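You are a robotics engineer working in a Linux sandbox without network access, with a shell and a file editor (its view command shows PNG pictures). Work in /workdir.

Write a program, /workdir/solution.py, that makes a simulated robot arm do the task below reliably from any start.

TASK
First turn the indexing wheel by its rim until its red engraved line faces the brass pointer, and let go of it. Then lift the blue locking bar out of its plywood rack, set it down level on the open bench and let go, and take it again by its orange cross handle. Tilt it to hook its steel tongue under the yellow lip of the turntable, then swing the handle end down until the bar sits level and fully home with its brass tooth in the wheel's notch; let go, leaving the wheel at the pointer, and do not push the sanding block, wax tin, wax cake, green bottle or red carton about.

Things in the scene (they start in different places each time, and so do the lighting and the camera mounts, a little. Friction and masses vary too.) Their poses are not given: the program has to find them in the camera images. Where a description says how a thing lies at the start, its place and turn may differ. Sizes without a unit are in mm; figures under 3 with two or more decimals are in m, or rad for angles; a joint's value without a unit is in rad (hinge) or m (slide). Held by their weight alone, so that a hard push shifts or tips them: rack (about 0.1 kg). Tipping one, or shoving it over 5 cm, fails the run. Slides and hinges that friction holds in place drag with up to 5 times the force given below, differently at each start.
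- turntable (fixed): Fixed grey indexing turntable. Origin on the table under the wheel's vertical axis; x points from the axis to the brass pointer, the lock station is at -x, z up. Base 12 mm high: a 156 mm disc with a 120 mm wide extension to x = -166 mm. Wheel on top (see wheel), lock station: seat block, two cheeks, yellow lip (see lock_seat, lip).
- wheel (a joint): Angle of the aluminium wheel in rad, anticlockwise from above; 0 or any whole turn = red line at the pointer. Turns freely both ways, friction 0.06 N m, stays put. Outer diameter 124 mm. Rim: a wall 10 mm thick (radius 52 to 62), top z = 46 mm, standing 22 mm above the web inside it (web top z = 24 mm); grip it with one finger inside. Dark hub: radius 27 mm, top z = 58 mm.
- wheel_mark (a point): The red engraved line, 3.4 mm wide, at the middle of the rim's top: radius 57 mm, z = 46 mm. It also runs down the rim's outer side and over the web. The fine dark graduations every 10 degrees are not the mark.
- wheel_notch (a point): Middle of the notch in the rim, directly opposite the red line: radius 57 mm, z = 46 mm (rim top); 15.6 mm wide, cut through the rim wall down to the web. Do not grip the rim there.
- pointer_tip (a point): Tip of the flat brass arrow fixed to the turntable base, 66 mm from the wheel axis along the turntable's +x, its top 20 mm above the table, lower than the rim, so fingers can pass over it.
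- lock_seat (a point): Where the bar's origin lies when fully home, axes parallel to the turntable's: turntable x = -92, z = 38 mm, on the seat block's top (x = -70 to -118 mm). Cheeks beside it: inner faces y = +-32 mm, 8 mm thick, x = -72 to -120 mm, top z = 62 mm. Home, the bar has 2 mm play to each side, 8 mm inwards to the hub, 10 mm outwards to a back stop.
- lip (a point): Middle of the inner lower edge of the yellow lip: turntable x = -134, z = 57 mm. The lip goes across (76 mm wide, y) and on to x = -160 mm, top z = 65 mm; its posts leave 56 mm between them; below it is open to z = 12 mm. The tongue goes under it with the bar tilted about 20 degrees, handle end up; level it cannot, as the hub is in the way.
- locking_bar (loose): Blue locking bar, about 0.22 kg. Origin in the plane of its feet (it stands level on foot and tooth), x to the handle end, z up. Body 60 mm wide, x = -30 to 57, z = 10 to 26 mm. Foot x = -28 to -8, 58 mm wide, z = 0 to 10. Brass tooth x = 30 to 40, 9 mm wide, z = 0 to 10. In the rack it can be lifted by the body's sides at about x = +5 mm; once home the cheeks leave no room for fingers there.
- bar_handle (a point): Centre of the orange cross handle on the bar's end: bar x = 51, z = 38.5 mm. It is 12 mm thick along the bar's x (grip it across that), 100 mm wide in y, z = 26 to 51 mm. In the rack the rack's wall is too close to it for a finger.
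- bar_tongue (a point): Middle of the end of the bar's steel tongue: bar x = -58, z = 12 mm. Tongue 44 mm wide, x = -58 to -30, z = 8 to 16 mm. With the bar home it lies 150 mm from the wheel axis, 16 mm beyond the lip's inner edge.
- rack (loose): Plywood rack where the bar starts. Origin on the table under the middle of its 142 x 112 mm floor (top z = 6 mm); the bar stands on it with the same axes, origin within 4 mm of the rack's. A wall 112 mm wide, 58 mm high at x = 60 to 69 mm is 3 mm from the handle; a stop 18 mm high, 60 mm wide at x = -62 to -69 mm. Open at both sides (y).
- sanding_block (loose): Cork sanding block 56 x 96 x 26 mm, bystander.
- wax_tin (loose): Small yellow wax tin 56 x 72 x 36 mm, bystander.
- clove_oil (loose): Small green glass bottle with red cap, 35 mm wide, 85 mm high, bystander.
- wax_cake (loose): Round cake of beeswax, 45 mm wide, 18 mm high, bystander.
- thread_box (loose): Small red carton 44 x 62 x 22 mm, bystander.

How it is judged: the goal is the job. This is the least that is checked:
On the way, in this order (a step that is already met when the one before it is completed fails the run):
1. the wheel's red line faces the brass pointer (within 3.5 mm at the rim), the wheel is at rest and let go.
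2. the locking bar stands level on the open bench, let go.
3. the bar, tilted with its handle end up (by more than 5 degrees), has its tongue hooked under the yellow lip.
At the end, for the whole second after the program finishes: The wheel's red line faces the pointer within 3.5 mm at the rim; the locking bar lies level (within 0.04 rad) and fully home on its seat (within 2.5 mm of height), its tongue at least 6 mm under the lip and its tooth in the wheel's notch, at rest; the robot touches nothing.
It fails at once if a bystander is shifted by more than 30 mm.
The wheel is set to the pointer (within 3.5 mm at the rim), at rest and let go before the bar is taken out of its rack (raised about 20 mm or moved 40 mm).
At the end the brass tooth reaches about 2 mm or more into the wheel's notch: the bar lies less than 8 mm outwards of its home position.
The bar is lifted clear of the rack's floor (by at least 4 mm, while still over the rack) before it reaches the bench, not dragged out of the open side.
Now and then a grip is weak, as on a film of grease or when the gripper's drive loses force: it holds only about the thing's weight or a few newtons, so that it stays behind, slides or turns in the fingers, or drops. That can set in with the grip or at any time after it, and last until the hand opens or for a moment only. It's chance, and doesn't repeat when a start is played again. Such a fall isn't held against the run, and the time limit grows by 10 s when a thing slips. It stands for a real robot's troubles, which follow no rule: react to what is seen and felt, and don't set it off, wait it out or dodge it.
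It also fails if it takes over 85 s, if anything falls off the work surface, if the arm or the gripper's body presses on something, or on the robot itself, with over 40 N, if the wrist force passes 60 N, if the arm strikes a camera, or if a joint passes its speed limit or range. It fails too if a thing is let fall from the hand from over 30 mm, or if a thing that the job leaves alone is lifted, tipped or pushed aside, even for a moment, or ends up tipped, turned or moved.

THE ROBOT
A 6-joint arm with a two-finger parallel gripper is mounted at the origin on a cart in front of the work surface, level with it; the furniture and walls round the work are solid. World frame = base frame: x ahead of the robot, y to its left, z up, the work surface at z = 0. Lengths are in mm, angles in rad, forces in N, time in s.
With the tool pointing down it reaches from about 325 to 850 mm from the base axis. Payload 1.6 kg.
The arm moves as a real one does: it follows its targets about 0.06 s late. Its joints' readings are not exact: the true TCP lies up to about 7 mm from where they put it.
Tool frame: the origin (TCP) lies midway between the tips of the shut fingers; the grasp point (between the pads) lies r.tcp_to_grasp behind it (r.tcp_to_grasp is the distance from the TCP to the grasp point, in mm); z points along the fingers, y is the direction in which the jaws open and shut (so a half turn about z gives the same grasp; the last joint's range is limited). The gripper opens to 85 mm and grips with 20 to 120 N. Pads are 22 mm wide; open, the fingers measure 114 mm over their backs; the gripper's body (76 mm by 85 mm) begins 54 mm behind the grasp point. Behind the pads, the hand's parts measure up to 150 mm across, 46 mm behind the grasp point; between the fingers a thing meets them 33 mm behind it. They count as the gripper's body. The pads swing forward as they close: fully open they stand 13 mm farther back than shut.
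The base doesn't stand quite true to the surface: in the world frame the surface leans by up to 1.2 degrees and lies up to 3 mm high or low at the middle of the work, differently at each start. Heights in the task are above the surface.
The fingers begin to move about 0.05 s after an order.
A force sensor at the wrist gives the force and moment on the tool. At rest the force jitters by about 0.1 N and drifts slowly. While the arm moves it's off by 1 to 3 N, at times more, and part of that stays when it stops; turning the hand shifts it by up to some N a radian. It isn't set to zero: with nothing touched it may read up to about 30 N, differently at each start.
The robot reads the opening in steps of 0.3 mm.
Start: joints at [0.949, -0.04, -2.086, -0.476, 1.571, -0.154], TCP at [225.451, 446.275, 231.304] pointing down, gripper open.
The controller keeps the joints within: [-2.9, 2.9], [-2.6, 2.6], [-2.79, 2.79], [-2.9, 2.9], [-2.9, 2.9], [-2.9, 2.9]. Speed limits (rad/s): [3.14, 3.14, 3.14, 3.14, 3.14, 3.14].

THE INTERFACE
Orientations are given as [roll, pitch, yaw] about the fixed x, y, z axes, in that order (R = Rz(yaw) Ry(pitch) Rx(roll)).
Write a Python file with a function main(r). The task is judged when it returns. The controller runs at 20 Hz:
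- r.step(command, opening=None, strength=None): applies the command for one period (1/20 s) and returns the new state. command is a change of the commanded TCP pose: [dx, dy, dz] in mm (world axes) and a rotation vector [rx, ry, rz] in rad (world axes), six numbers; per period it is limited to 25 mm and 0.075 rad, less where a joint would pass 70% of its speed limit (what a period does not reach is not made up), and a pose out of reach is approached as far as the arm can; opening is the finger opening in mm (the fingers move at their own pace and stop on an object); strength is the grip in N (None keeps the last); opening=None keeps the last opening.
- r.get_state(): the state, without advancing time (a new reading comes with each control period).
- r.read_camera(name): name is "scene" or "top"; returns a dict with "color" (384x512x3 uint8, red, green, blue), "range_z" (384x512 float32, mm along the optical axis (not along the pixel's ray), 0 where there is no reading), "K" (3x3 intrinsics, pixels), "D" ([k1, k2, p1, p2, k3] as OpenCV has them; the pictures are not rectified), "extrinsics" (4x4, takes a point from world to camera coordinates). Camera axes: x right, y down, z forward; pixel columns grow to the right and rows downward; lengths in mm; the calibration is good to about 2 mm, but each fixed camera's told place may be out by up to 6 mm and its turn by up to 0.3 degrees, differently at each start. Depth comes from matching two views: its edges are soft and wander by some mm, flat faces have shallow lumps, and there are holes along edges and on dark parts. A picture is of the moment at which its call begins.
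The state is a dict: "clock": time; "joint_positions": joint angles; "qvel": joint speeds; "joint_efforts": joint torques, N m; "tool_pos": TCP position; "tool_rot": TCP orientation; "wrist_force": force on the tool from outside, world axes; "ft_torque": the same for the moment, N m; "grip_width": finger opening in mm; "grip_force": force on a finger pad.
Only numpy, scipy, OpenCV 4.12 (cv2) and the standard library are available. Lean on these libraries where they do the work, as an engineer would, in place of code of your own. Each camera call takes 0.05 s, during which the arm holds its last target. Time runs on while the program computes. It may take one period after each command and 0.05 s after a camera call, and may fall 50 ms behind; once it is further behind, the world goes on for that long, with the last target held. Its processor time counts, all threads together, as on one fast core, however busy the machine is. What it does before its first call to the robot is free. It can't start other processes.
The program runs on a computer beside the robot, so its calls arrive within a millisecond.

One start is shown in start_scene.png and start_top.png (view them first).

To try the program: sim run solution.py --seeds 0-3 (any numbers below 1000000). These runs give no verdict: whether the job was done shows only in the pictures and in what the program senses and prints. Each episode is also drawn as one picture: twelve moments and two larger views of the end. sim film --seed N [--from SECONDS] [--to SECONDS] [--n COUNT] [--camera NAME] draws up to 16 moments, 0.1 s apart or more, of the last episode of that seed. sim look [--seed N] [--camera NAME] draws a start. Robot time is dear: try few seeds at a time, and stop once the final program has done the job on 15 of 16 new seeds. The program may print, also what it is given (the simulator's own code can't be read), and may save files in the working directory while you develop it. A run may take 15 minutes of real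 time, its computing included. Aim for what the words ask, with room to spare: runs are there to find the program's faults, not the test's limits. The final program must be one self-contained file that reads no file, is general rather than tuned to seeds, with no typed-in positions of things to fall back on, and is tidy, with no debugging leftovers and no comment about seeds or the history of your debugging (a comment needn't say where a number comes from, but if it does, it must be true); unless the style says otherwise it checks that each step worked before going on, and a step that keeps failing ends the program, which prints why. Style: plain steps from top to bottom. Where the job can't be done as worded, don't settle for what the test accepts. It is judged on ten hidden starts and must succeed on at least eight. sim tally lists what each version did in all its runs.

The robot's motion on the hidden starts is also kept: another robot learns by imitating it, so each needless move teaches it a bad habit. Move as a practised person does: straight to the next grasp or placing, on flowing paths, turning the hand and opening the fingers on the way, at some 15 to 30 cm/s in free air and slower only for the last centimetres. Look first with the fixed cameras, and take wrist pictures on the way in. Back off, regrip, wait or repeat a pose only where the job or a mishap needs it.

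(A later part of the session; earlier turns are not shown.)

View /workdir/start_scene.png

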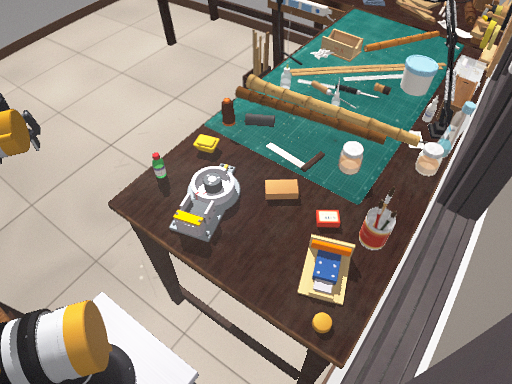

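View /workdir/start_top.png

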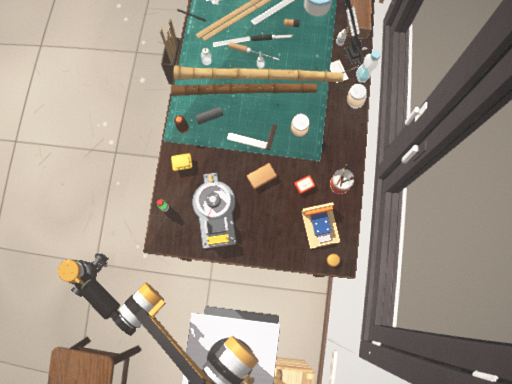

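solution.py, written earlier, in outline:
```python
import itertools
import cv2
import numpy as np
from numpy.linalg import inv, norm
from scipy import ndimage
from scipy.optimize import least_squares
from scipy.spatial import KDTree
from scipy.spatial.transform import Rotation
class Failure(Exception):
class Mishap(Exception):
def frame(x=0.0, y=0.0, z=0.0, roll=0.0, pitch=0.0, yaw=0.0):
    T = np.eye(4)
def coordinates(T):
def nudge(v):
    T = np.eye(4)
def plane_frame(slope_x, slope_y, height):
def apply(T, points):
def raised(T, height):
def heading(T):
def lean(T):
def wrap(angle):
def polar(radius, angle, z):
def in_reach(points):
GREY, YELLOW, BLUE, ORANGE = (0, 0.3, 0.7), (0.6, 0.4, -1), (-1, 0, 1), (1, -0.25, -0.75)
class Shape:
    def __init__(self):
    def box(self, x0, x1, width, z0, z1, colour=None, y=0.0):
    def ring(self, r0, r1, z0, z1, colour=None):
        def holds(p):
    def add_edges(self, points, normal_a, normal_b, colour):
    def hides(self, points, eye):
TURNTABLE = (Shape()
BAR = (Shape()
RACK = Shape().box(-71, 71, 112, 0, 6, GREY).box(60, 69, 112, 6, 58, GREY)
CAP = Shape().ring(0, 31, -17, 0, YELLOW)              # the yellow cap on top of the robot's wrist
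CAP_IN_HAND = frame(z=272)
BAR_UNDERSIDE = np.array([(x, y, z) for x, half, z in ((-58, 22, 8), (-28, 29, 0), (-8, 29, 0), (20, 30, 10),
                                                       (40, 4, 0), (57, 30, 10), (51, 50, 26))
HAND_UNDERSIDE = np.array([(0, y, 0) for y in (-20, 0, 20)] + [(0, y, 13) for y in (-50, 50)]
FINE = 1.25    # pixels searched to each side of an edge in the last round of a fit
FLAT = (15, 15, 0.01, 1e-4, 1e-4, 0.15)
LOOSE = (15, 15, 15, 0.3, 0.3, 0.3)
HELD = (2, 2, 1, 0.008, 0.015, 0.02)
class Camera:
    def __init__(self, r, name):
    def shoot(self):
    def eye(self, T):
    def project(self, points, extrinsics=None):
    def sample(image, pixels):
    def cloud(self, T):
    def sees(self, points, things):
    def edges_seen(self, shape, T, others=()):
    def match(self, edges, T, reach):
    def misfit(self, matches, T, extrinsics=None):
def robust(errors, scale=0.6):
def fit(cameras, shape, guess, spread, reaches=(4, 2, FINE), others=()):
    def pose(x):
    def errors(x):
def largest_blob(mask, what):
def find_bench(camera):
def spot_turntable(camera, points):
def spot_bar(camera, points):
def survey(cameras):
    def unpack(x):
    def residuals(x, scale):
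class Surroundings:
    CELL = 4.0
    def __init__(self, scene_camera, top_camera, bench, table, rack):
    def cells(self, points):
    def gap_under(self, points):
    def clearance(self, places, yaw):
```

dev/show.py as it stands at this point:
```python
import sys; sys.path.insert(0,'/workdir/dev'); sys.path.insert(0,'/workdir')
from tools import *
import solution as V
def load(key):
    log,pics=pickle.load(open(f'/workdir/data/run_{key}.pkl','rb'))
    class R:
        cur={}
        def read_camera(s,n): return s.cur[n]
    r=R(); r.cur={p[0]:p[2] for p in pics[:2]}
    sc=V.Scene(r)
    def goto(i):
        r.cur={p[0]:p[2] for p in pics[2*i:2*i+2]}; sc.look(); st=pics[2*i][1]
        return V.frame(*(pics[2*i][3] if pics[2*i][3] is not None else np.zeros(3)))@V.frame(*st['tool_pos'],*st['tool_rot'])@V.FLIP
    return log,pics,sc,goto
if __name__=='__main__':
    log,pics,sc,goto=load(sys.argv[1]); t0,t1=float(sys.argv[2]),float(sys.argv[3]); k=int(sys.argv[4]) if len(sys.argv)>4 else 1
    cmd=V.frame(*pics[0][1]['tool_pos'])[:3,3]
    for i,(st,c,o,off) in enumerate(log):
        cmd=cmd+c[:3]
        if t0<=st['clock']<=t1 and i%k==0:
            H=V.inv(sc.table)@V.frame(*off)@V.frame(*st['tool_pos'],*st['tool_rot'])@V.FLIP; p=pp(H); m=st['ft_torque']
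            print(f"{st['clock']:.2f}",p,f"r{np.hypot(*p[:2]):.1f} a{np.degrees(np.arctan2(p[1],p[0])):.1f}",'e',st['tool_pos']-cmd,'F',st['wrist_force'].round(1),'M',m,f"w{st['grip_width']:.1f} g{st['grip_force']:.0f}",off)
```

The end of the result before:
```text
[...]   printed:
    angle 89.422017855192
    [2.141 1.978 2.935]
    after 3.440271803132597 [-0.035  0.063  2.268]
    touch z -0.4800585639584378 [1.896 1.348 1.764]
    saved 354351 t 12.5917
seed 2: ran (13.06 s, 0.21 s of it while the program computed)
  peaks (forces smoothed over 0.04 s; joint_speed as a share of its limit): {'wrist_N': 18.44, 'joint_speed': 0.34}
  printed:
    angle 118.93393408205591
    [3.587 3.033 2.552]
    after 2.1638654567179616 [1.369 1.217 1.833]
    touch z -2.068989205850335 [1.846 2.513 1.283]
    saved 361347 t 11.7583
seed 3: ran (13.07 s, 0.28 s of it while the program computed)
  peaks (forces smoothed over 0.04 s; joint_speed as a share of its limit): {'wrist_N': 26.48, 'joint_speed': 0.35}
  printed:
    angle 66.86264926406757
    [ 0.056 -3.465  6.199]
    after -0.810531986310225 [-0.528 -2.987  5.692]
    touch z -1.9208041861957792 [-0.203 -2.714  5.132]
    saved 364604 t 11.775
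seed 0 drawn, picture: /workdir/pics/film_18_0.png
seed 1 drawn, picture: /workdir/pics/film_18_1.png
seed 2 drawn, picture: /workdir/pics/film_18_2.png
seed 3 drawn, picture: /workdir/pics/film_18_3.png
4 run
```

```bash
cd /workdir; python3 dev/show.py 354351 3.6 7.2; echo;  python3 dev/show.py 346928 3.9 7.4 2
```

```text
Traceback (most recent call last):
  File "/workdir/dev/show.py", line 21, in <module>
    H=V.inv(sc.table)@V.frame(*off)@V.frame(*st['tool_pos'],*st['tool_rot'])@V.FLIP; p=pp(H); m=st['ft_torque']
                                                                             ^^^^^^
AttributeError: module 'solution' has no attribute 'FLIP'
Traceback (most recent call last):
  File "/workdir/dev/show.py", line 21, in <module>
    H=V.inv(sc.table)@V.frame(*off)@V.frame(*st['tool_pos'],*st['tool_rot'])@V.FLIP; p=pp(H); m=st['ft_torque']
                                                                             ^^^^^^
AttributeError: module 'solution' has no attribute 'FLIP'
```

```bash
cd /workdir; sed -i 's/^import solution as V/import solution as V\nV.FLIP=V.frame(roll=np.pi)/' dev/show.py; sed -i 's/,off)$/)/' dev/show.py; python3 dev/show.py 354351 4.0 7.2; echo;  python3 dev/show.py 346928 3.9 7.4 2
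```

```text
4.04 [-22.91  53.15  35.78   0.07  -0.36  24.81] r57.9 a113.3 e [1.94 1.62 1.47] F [-16.7  -5.4  16.5] M [-0.02  3.3  -0.96] w7.8 g90
4.09 [-23.41  53.    35.8    0.04  -0.34  24.81] r57.9 a113.8 e [2.07 1.38 1.38] F [-13.7  -5.8  13.9] M [-0.06  2.76 -0.84] w7.8 g87
4.14 [-23.84  52.86  35.82   0.01  -0.33  24.75] r58.0 a114.3 e [2.08 1.1  1.3 ] F [-10.   -5.7  11.1] M [-0.05  2.07 -0.67] w7.8 g86
4.19 [-24.03  52.8   35.86  -0.    -0.33  24.55] r58.0 a114.5 e [1.95 0.75 1.25] F [-7.1 -5.5  8.1] M [ 0.07  1.44 -0.51] w7.8 g86
4.24 [-24.04  52.81  35.86  -0.01  -0.32  24.06] r58.0 a114.5 e [1.55 0.23 1.19] F [-6.  -5.6  7.2] M [ 0.04  1.3  -0.28] w7.8 g86
4.29 [-23.92  52.89  35.92  -0.04  -0.32  23.34] r58.1 a114.3 e [ 0.7  -0.56  1.2 ] F [-1.3 -5.2  0.7] M [ 0.11  0.41 -0.01] w7.5 g86
4.34 [-23.08  53.26  35.95  -0.05  -0.3   21.95] r58.0 a113.4 e [-0.18 -1.24  1.22] F [ 2.7 -4.9 -3.8] M [ 0.27 -0.4   0.23] w7.5 g87
4.39 [-21.35  53.92  35.93  -0.04  -0.29  19.99] r58.0 a111.6 e [-0.9  -1.64  1.22] F [ 2.5 -4.3 -3.6] M [ 0.32 -0.48  0.25] w7.5 g87
4.44 [-18.95  54.74  35.89  -0.04  -0.28  17.52] r57.9 a109.1 e [-1.48 -1.85  1.2 ] F [ 1.7 -4.8 -3.8] M [ 0.29 -0.35  0.2 ] w7.5 g87
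4.49 [-16.09  55.56  35.85  -0.03  -0.27  14.61] r57.8 a106.2 e [-1.91 -1.92  1.17] F [ 0.8 -3.5 -3. ] M [ 0.24 -0.19  0.16] w7.5 g87
4.54 [-12.93  56.29  35.8   -0.04  -0.25  11.42] r57.8 a102.9 e [-2.22 -1.87  1.12] F [ 1.  -4.9 -2.2] M [ 0.18 -0.06  0.11] w7.5 g87
4.59 [-9.59 56.85 35.76 -0.04 -0.24  8.07] r57.7 a99.6 e [-2.4  -1.74  1.08] F [-0.4 -6.  -2.1] M [0.12 0.04 0.08] w7.5 g87
4.64 [-6.18 57.23 35.71 -0.05 -0.22  4.66] r57.6 a96.2 e [-2.52 -1.58  1.03] F [ 0.3 -5.7 -2.5] M [0.08 0.08 0.05] w7.5 g87
4.69 [-2.75 57.39 35.67 -0.05 -0.21  1.22] r57.5 a92.7 e [-2.6  -1.4   0.99] F [-0.4 -6.9 -3.8] M [0.06 0.12 0.04] w7.5 g87
4.74 [ 0.68 57.35 35.62 -0.06 -0.2  -2.22] r57.4 a89.3 e [-2.68 -1.22  0.96] F [-0.7 -5.5 -2.6] M [0.03 0.15 0.03] w7.5 g87
4.79 [ 4.08 57.1  35.58 -0.11 -0.19 -5.64] r57.2 a85.9 e [-2.76 -1.03  0.91] F [-2.8 -6.5 -2.2] M [-0.06  0.15  0.01] w7.5 g87
4.84 [ 7.42 56.66 35.53 -0.21 -0.2  -9.05] r57.1 a82.5 e [-2.85 -0.82  0.87] F [-1.8 -5.6 -2.7] M [-0.06  0.16 -0.  ] w7.5 g87
4.89 [ 10.73  56.03  35.5   -0.29  -0.22 -12.45] r57.0 a79.2 e [-2.93 -0.6   0.84] F [-2.  -6.6 -3.4] M [-0.14  0.15  0.01] w7.5 g87
4.94 [ 14.02  55.19  35.45  -0.31  -0.22 -15.88] r56.9 a75.7 e [-2.98 -0.37  0.8 ] F [-2.7 -6.9 -2.4] M [-0.22  0.14  0.01] w7.5 g87
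4.99 [ 17.26  54.15  35.42  -0.31  -0.23 -19.32] r56.8 a72.3 e [-3.   -0.11  0.77] F [-3.4 -7.  -1.8] M [-0.18  0.16  0.  ] w7.5 g87
5.04 [ 20.42  52.92  35.38  -0.31  -0.24 -22.75] r56.7 a68.9 e [-3.01  0.13  0.73] F [-3.9 -6.1 -2.6] M [-0.19  0.16  0.01] w7.5 g87
5.09 [ 23.51  51.51  35.35  -0.32  -0.24 -26.19] r56.6 a65.5 e [-3.01  0.38  0.69] F [-3.7 -5.8 -2.5] M [-0.19  0.15  0.01] w7.5 g87
5.14 [ 26.5   49.91  35.31  -0.32  -0.25 -29.62] r56.5 a62.0 e [-3.    0.64  0.66] F [-2.8 -6.7 -2.4] M [-0.21  0.16  0.01] w7.5 g87
5.19 [ 29.39  48.14  35.28  -0.32  -0.26 -33.06] r56.4 a58.6 e [-2.98  0.89  0.62] F [-3.3 -6.2 -1.7] M [-0.21  0.16  0.01] w7.5 g87
5.24 [ 32.17  46.2   35.26  -0.32  -0.26 -36.49] r56.3 a55.2 e [-2.92  1.15  0.6 ] F [-3.1 -4.3 -4.3] M [-0.18  0.15  0.02] w7.5 g87
5.29 [ 34.83  44.1   35.23  -0.32  -0.27 -39.92] r56.2 a51.7 e [-2.87  1.4   0.58] F [-4.4 -6.2 -3.5] M [-0.16  0.16  0.02] w7.5 g87
5.34 [ 37.37  41.84  35.21  -0.32  -0.28 -43.36] r56.1 a48.2 e [-2.79  1.65  0.57] F [-4.6 -5.9 -3.3] M [-0.15  0.16  0.01] w7.5 g87
5.39 [ 39.75  39.43  35.18  -0.32  -0.28 -46.79] r56.0 a44.8 e [-2.68  1.87  0.55] F [-5.1 -5.1 -4.6] M [-0.14  0.17  0.02] w7.5 g87
5.44 [ 41.96  36.92  35.16  -0.31  -0.29 -50.16] r55.9 a41.3 e [-2.49  2.01  0.54] F [-3.6 -4.5 -3.7] M [-0.14  0.19  0.  ] w7.5 g87
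5.49 [ 43.94  34.4   35.14  -0.31  -0.3  -53.38] r55.8 a38.1 e [-2.17  2.04  0.52] F [-3.9 -4.2 -3.1] M [-0.12  0.21 -0.01] w7.5 g87
5.54 [ 45.62  31.99  35.13  -0.3   -0.3  -56.33] r55.7 a35.0 e [-1.77  1.92  0.51] F [-3.3 -4.  -2.1] M [-0.09  0.23 -0.02] w7.5 g87
5.59 [ 46.96  29.86  35.12  -0.3   -0.3  -58.86] r55.7 a32.5 e [-1.32  1.67  0.49] F [-4.  -3.  -3.4] M [-0.06  0.24 -0.03] w7.5 g87
5.64 [ 47.97  28.11  35.12  -0.3   -0.3  -60.89] r55.6 a30.4 e [-0.86  1.33  0.49] F [-3.7 -3.2 -3.4] M [-0.04  0.23 -0.04] w7.5 g87
5.69 [ 48.66  26.82  35.11  -0.29  -0.3  -62.38] r55.6 a28.9 e [-0.45  0.97  0.48] F [-4.8 -3.5 -3.5] M [-0.04  0.24 -0.03] w7.5 g87
5.74 [ 49.1   25.95  35.11  -0.29  -0.3  -63.36] r55.5 a27.9 e [-0.11  0.64  0.48] F [-4.7 -2.8 -3.3] M [-0.06  0.21 -0.04] w7.5 g87
5.79 [ 49.36  25.42  35.11  -0.3   -0.3  -63.95] r55.5 a27.3 e [0.16 0.37 0.48] F [-5.1 -3.4 -3.9] M [-0.08  0.29 -0.04] w7.5 g87
5.84 [ 49.49  25.15  35.11  -0.32  -0.3  -64.23] r55.5 a26.9 e [0.35 0.22 0.49] F [-5.3 -3.8 -3.8] M [-0.11  0.4  -0.05] w7.5 g87
5.89 [ 49.56  25.04  35.12  -0.33  -0.29 -64.35] r55.5 a26.8 e [0.46 0.18 0.5 ] F [-6.3 -3.8 -4.4] M [-0.15  0.49 -0.06] w7.5 g87
5.94 [ 49.58  24.99  35.12  -0.33  -0.29 -64.39] r55.5 a26.7 e [0.53 0.2  0.51] F [-6.6 -3.8 -4.6] M [-0.17  0.53 -0.07] w7.5 g87
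5.99 [ 49.6   24.97  35.12  -0.33  -0.28 -64.41] r55.5 a26.7 e [0.55 0.18 0.52] F [-7.3 -4.3 -5. ] M [-0.24  0.63 -0.07] w7.5 g87
6.04 [ 49.74  24.97  35.12  -0.3   -0.24 -64.58] r55.7 a26.7 e [0.69 0.22 0.51] F [-3.4 -4.5 -2.9] M [-0.    0.07 -0.07] w13.7 g0
6.09 [ 50.68  24.9   35.95  -0.19  -0.27 -64.6 ] r56.5 a26.2 e [1.62 0.4  1.34] F [-2.5 -3.6 -2. ] M [ 0.02  0.02 -0.06] w20.9 g0
6.14 [ 50.92  24.84  36.16  -0.16  -0.28 -64.6 ] r56.7 a26.0 e [1.87 0.4  1.35] F [-2.8 -3.7 -2.2] M [ 0.02  0.04 -0.07] w24.0 g0
6.19 [ 50.95  24.83  36.18  -0.16  -0.27 -64.6 ] r56.7 a26.0 e [1.91 0.41 0.32] F [-2.8 -3.8 -2.5] M [ 0.02  0.03 -0.07] w24.0 g0
6.24 [ 50.6   24.85  36.53  -0.22  -0.23 -64.61] r56.4 a26.2 e [ 1.57  0.33 -2.36] F [-3.  -3.5 -3.1] M [ 0.01  0.04 -0.07] w24.0 g0
6.29 [ 50.14  24.87  38.99  -0.3   -0.18 -64.61] r56.0 a26.4 e [ 1.18  0.42 -5.72] F [-2.5 -4.  -3.9] M [ 0.02  0.04 -0.06] w24.0 g0
6.34 [ 49.73  24.85  44.4   -0.31  -0.13 -64.56] r55.6 a26.6 e [ 1.07  1.41 -8.64] F [-4.  -3.6 -4.6] M [ 0.03  0.04 -0.07] w24.0 g0
6.39 [ 49.59  24.46  52.86  -0.17  -0.04 -64.35] r55.3 a26.3 e [ 1.74  4.15 -9.49] F [-3.5 -2.1 -3.6] M [ 0.08  0.05 -0.07] w24.0 g0
6.44 [ 49.49  21.79  63.31   0.04  -0.15 -63.89] r54.1 a23.8 e [ 3.62  7.63 -7.3 ] F [-1.5 -2.3 -1.9] M [ 0.09 -0.   -0.07] w24.0 g0
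6.49 [ 47.77  16.64  72.67   0.21  -0.24 -63.11] r50.6 a19.2 e [ 5.15 11.36 -3.6 ] F [-2.2 -3.3 -2.2] M [ 0.11  0.01 -0.06] w24.0 g0
6.54 [ 44.24   8.76  79.19   0.29  -0.3  -61.99] r45.1 a11.2 e [ 6.08 14.37  0.01] F [-2.8 -1.9 -0.9] M [ 0.1   0.02 -0.06] w29.9 g0
6.59 [ 39.09  -1.41  82.47   0.26  -0.28 -60.6 ] r39.1 a-2.1 e [ 6.27 16.02  2.36] F [-3.3 -3.4 -1.5] M [ 0.06  0.03 -0.07] w37.4 g0
6.64 [ 33.03 -12.95  83.24   0.18  -0.23 -59.06] r35.5 a-21.4 e [ 5.99 16.49  3.2 ] F [-3.4 -4.7 -1.8] M [ 0.04  0.03 -0.07] w44.6 g0
6.69 [ 26.93 -25.09  83.02   0.14  -0.2  -57.44] r36.8 a-43.0 e [ 5.83 16.42  3.39] F [-4.3 -6.  -0.5] M [ 0.01  0.03 -0.07] w52.2 g0
6.74 [ 20.86 -37.35  82.44   0.13  -0.19 -55.79] r42.8 a-60.8 e [ 5.72 16.26  3.27] F [-2.8 -5.9 -0.9] M [ 0.01  0.03 -0.06] w59.4 g0
6.79 [ 14.86 -49.62  81.84   0.12  -0.19 -54.12] r51.8 a-73.3 e [ 5.68 16.09  3.12] F [-4.  -4.2 -4. ] M [ 0.01  0.04 -0.08] w66.7 g0
6.84 [  8.91 -61.85  81.3    0.11  -0.2  -52.44] r62.5 a-81.8 e [ 5.68 15.99  3.04] F [-2.8 -3.  -4.8] M [ 0.01  0.04 -0.08] w73.7 g0
6.89 [  3.   -74.05  80.83   0.12  -0.22 -50.76] r74.1 a-87.7 e [ 5.71 15.91  3.03] F [-2.1 -5.5 -3.2] M [ 0.01  0.05 -0.09] w80.4 g0
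6.94 [ -2.89 -86.24  80.38   0.13  -0.24 -49.07] r86.3 a-91.9 e [ 5.76 15.86  3.03] F [-3.7 -3.4 -1.8] M [ 0.01  0.04 -0.08] w84.8 g0
6.99 [ -8.8  -98.4   79.92   0.13  -0.26 -47.38] r98.8 a-95.1 e [ 5.78 15.82  3.04] F [-2.7 -4.6 -2.8] M [ 0.    0.05 -0.07] w85.1 g0
7.04 [ -14.7  -110.57   79.46    0.13   -0.28  -45.69] r111.5 a-97.6 e [ 5.81 15.79  3.03] F [-1.6 -3.7 -2.7] M [ 0.01  0.04 -0.08] w85.1 g0
7.09 [ -20.61 -122.73   79.      0.13   -0.3   -44.  ] r124.4 a-99.5 e [ 5.83 15.76  3.03] F [-2.7 -3.9 -2.5] M [ 0.    0.04 -0.08] w85.1 g0
7.14 [ -26.51 -134.89   78.55    0.14   -0.31  -42.32] r137.5 a-101.1 e [ 5.86 15.72  3.03] F [-2.6 -2.8 -2. ] M [ 0.    0.04 -0.09] w85.1 g0
7.19 [ -32.42 -147.05   78.09    0.14   -0.33  -40.65] r150.6 a-102.4 e [ 5.88 15.69  3.03] F [-3.2 -3.5 -3.2] M [ 0.    0.04 -0.08] w85.1 g0

3.97 [ 24.74  51.41  34.38  -0.07  -0.12 154.94] r57.0 a64.3 e [0.96 0.03 0.41] F [-1.   3.6 -9.3] M [ 0.15 -0.05 -0.03] w16.2 g0
4.07 [ 24.73  51.41  34.37  -0.07  -0.12 154.93] r57.0 a64.3 e [0.95 0.04 0.4 ] F [-1.   3.7 -8.9] M [ 0.16 -0.03 -0.03] w12.0 g0
4.17 [ 24.76  51.82  34.58  -0.16  -0.17 154.75] r57.4 a64.5 e [1.06 0.33 0.62] F [ 1.8  4.1 -8.7] M [ 0.26 -0.56 -0.18] w8.9 g52
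4.27 [ 24.79  51.9   34.69  -0.16  -0.14 154.75] r57.5 a64.5 e [1.2  0.19 0.7 ] F [-1.4  3.4 -4.6] M [ 0.13  0.08 -0.25] w7.5 g93
4.37 [ 24.78  51.9   34.69  -0.14  -0.11 154.76] r57.5 a64.5 e [1.25 0.17 0.64] F [-0.6  3.6 -4.4] M [ 0.16 -0.05 -0.26] w7.5 g93
4.47 [ 24.78  51.89  34.68  -0.14  -0.11 154.3 ] r57.5 a64.5 e [0.4  0.94 0.58] F [-1.1  3.7 -4.6] M [ 0.14  0.02 -0.01] w7.5 g93
4.57 [ 26.02  51.25  34.71  -0.09  -0.09 152.1 ] r57.5 a63.1 e [-1.11  2.52  0.6 ] F [ 2.   2.9 -8.3] M [-0.06 -0.48  0.37] w7.5 g93
4.67 [ 29.92  49.07  34.72  -0.09  -0.1  147.68] r57.5 a58.6 e [-1.88  3.76  0.6 ] F [ 0.9  2.4 -8. ] M [ 0.09 -0.33  0.3 ] w7.5 g93
4.77 [ 34.98  45.58  34.71  -0.09  -0.11 141.61] r57.5 a52.5 e [-1.99  4.65  0.58] F [-1.2  3.  -6.5] M [ 0.19 -0.15  0.23] w7.5 g93
4.87 [ 40.04  41.16  34.72  -0.1   -0.16 134.86] r57.4 a45.8 e [-1.72  5.23  0.56] F [ 0.4  4.3 -6.2] M [ 0.17 -0.1   0.21] w7.5 g93
4.97 [ 44.58  36.12  34.74  -0.11  -0.23 127.99] r57.4 a39.0 e [-1.34  5.7   0.55] F [ 0.9  5.4 -6.2] M [ 0.18 -0.16  0.2 ] w7.5 g93
5.07 [ 48.48  30.57  34.76  -0.1   -0.29 121.12] r57.3 a32.2 e [-0.92  6.08  0.54] F [ 1.1  4.9 -8.8] M [ 0.16 -0.21  0.19] w7.5 g93
5.17 [ 51.82  24.66  34.64  -0.03  -0.29 114.26] r57.4 a25.5 e [-0.13  6.45  0.39] F [-14.3   1.6   5.4] M [-0.25  2.59  0.25] w7.5 g95
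5.27 [ 54.16  18.36  34.74  -0.03  -0.32 107.4 ] r57.2 a18.7 e [1.02 6.83 0.32] F [-2.2  4.   0.3] M [0.03 0.71 0.22] w7.5 g94
5.37 [ 55.84  11.59  34.8   -0.05  -0.35 100.51] r57.0 a11.7 e [1.63 6.82 0.29] F [ 2.   7.2 -2.8] M [ 0.28 -0.29  0.11] w7.5 g93
5.47 [56.72  4.79 34.85 -0.03 -0.36 93.63] r56.9 a4.8 e [2.08 6.81 0.26] F [ 2.3  7.5 -3. ] M [ 0.32 -0.31  0.08] w7.5 g93
5.57 [56.76 -2.02 34.89  0.01 -0.37 86.75] r56.8 a-2.0 e [2.52 6.75 0.21] F [ 3.   7.  -2.4] M [ 0.32 -0.38  0.06] w7.5 g93
5.67 [55.99 -8.79 34.94  0.04 -0.37 79.88] r56.7 a-8.9 e [2.93 6.62 0.18] F [ 5.5  8.2 -2.6] M [ 0.33 -0.44  0.04] w7.5 g93
5.77 [ 54.41 -15.42  34.99   0.08  -0.36  73.  ] r56.6 a-15.8 e [3.32 6.42 0.14] F [ 6.   7.1 -3.5] M [ 0.33 -0.43  0.04] w7.5 g93
5.87 [ 52.04 -21.82  35.04   0.11  -0.34  66.13] r56.4 a-22.8 e [3.67 6.16 0.11] F [ 5.9  6.7 -3.7] M [ 0.35 -0.46  0.02] w7.5 g93
5.97 [ 48.93 -27.88  35.1    0.14  -0.32  59.25] r56.3 a-29.7 e [4.   5.85 0.09] F [ 7.6  7.8 -2.3] M [ 0.36 -0.47  0.02] w7.5 g93
6.07 [ 45.1  -33.53  35.15   0.17  -0.29  52.37] r56.2 a-36.6 e [4.28 5.48 0.05] F [ 6.6  8.6 -3.6] M [ 0.36 -0.5   0.  ] w7.5 g93
6.17 [ 40.63 -38.68  35.2    0.19  -0.26  45.5 ] r56.1 a-43.6 e [4.52 5.06 0.03] F [ 6.3  6.8 -3.6] M [ 0.34 -0.52  0.  ] w7.5 g93
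6.27 [ 35.57 -43.25  35.25   0.2   -0.23  38.62] r56.0 a-50.6 e [4.71 4.61 0.01] F [ 6.2  6.2 -4.6] M [ 0.33 -0.55  0.01] w7.5 g93
6.37 [ 30.03 -47.18  35.3    0.21  -0.19  31.77] r55.9 a-57.5 e [ 4.78  4.11 -0.02] F [ 7.5  5.9 -5.2] M [ 0.31 -0.6   0.  ] w7.5 g93
6.47 [ 24.41 -50.25  35.35   0.21  -0.15  25.33] r55.9 a-64.1 e [ 4.38  3.6  -0.02] F [ 7.6  5.6 -5.2] M [ 0.3  -0.64  0.  ] w7.5 g93
6.57 [ 19.67 -52.26  35.38   0.21  -0.12  20.18] r55.8 a-69.4 e [ 3.38  3.24 -0.04] F [ 7.9  4.8 -6. ] M [ 0.29 -0.71 -0.01] w7.5 g93
6.67 [ 16.72 -53.29  35.4    0.23  -0.1   17.04] r55.8 a-72.6 e [ 2.24  3.04 -0.06] F [10.   7.3 -6. ] M [ 0.63 -0.72 -0.02] w7.5 g93
6.77 [ 15.54 -53.66  35.41   0.24  -0.09  15.76] r55.9 a-73.9 e [ 1.52  2.82 -0.1 ] F [ 8.9  8.8 -6.1] M [ 0.91 -0.66  0.  ] w7.5 g93
6.87 [ 15.28 -53.73  35.41   0.24  -0.08  15.48] r55.9 a-74.1 e [ 1.33  2.57 -0.15] F [ 8.7  8.7 -5.9] M [ 0.89 -0.62  0.02] w7.5 g93
6.97 [ 14.9  -54.14  35.     0.18  -0.02  15.26] r56.2 a-74.6 e [ 0.85  2.3  -0.56] F [ 4.8  3.1 -9.1] M [ 0.01 -0.11 -0.04] w13.4 g0
7.07 [ 15.   -55.79  34.57  -0.09   0.02  15.21] r57.8 a-74.9 e [ 0.46  0.7  -1.19] F [ 5.5  2.8 -9.3] M [ 0.   -0.16 -0.05] w24.0 g0
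7.17 [ 14.55 -55.25  36.09   0.03   0.05  15.22] r57.1 a-75.2 e [ 0.19  1.33 -3.76] F [ 5.6  3.8 -8.9] M [ 0.02 -0.16 -0.03] w24.0 g0
7.27 [ 14.19 -55.8   44.47   0.05   0.1   15.2 ] r57.6 a-75.7 e [ 0.26  2.23 -8.84] F [  4.7   3.9 -10.7] M [ 0.02 -0.15 -0.04] w24.0 g0
7.37 [ 14.76 -60.03  60.78   0.08  -0.13  15.44] r61.8 a-76.2 e [ 3.33  7.36 -6.72] F [ 6.6  4.4 -8.2] M [ 0.09 -0.18 -0.05] w24.0 g0
```

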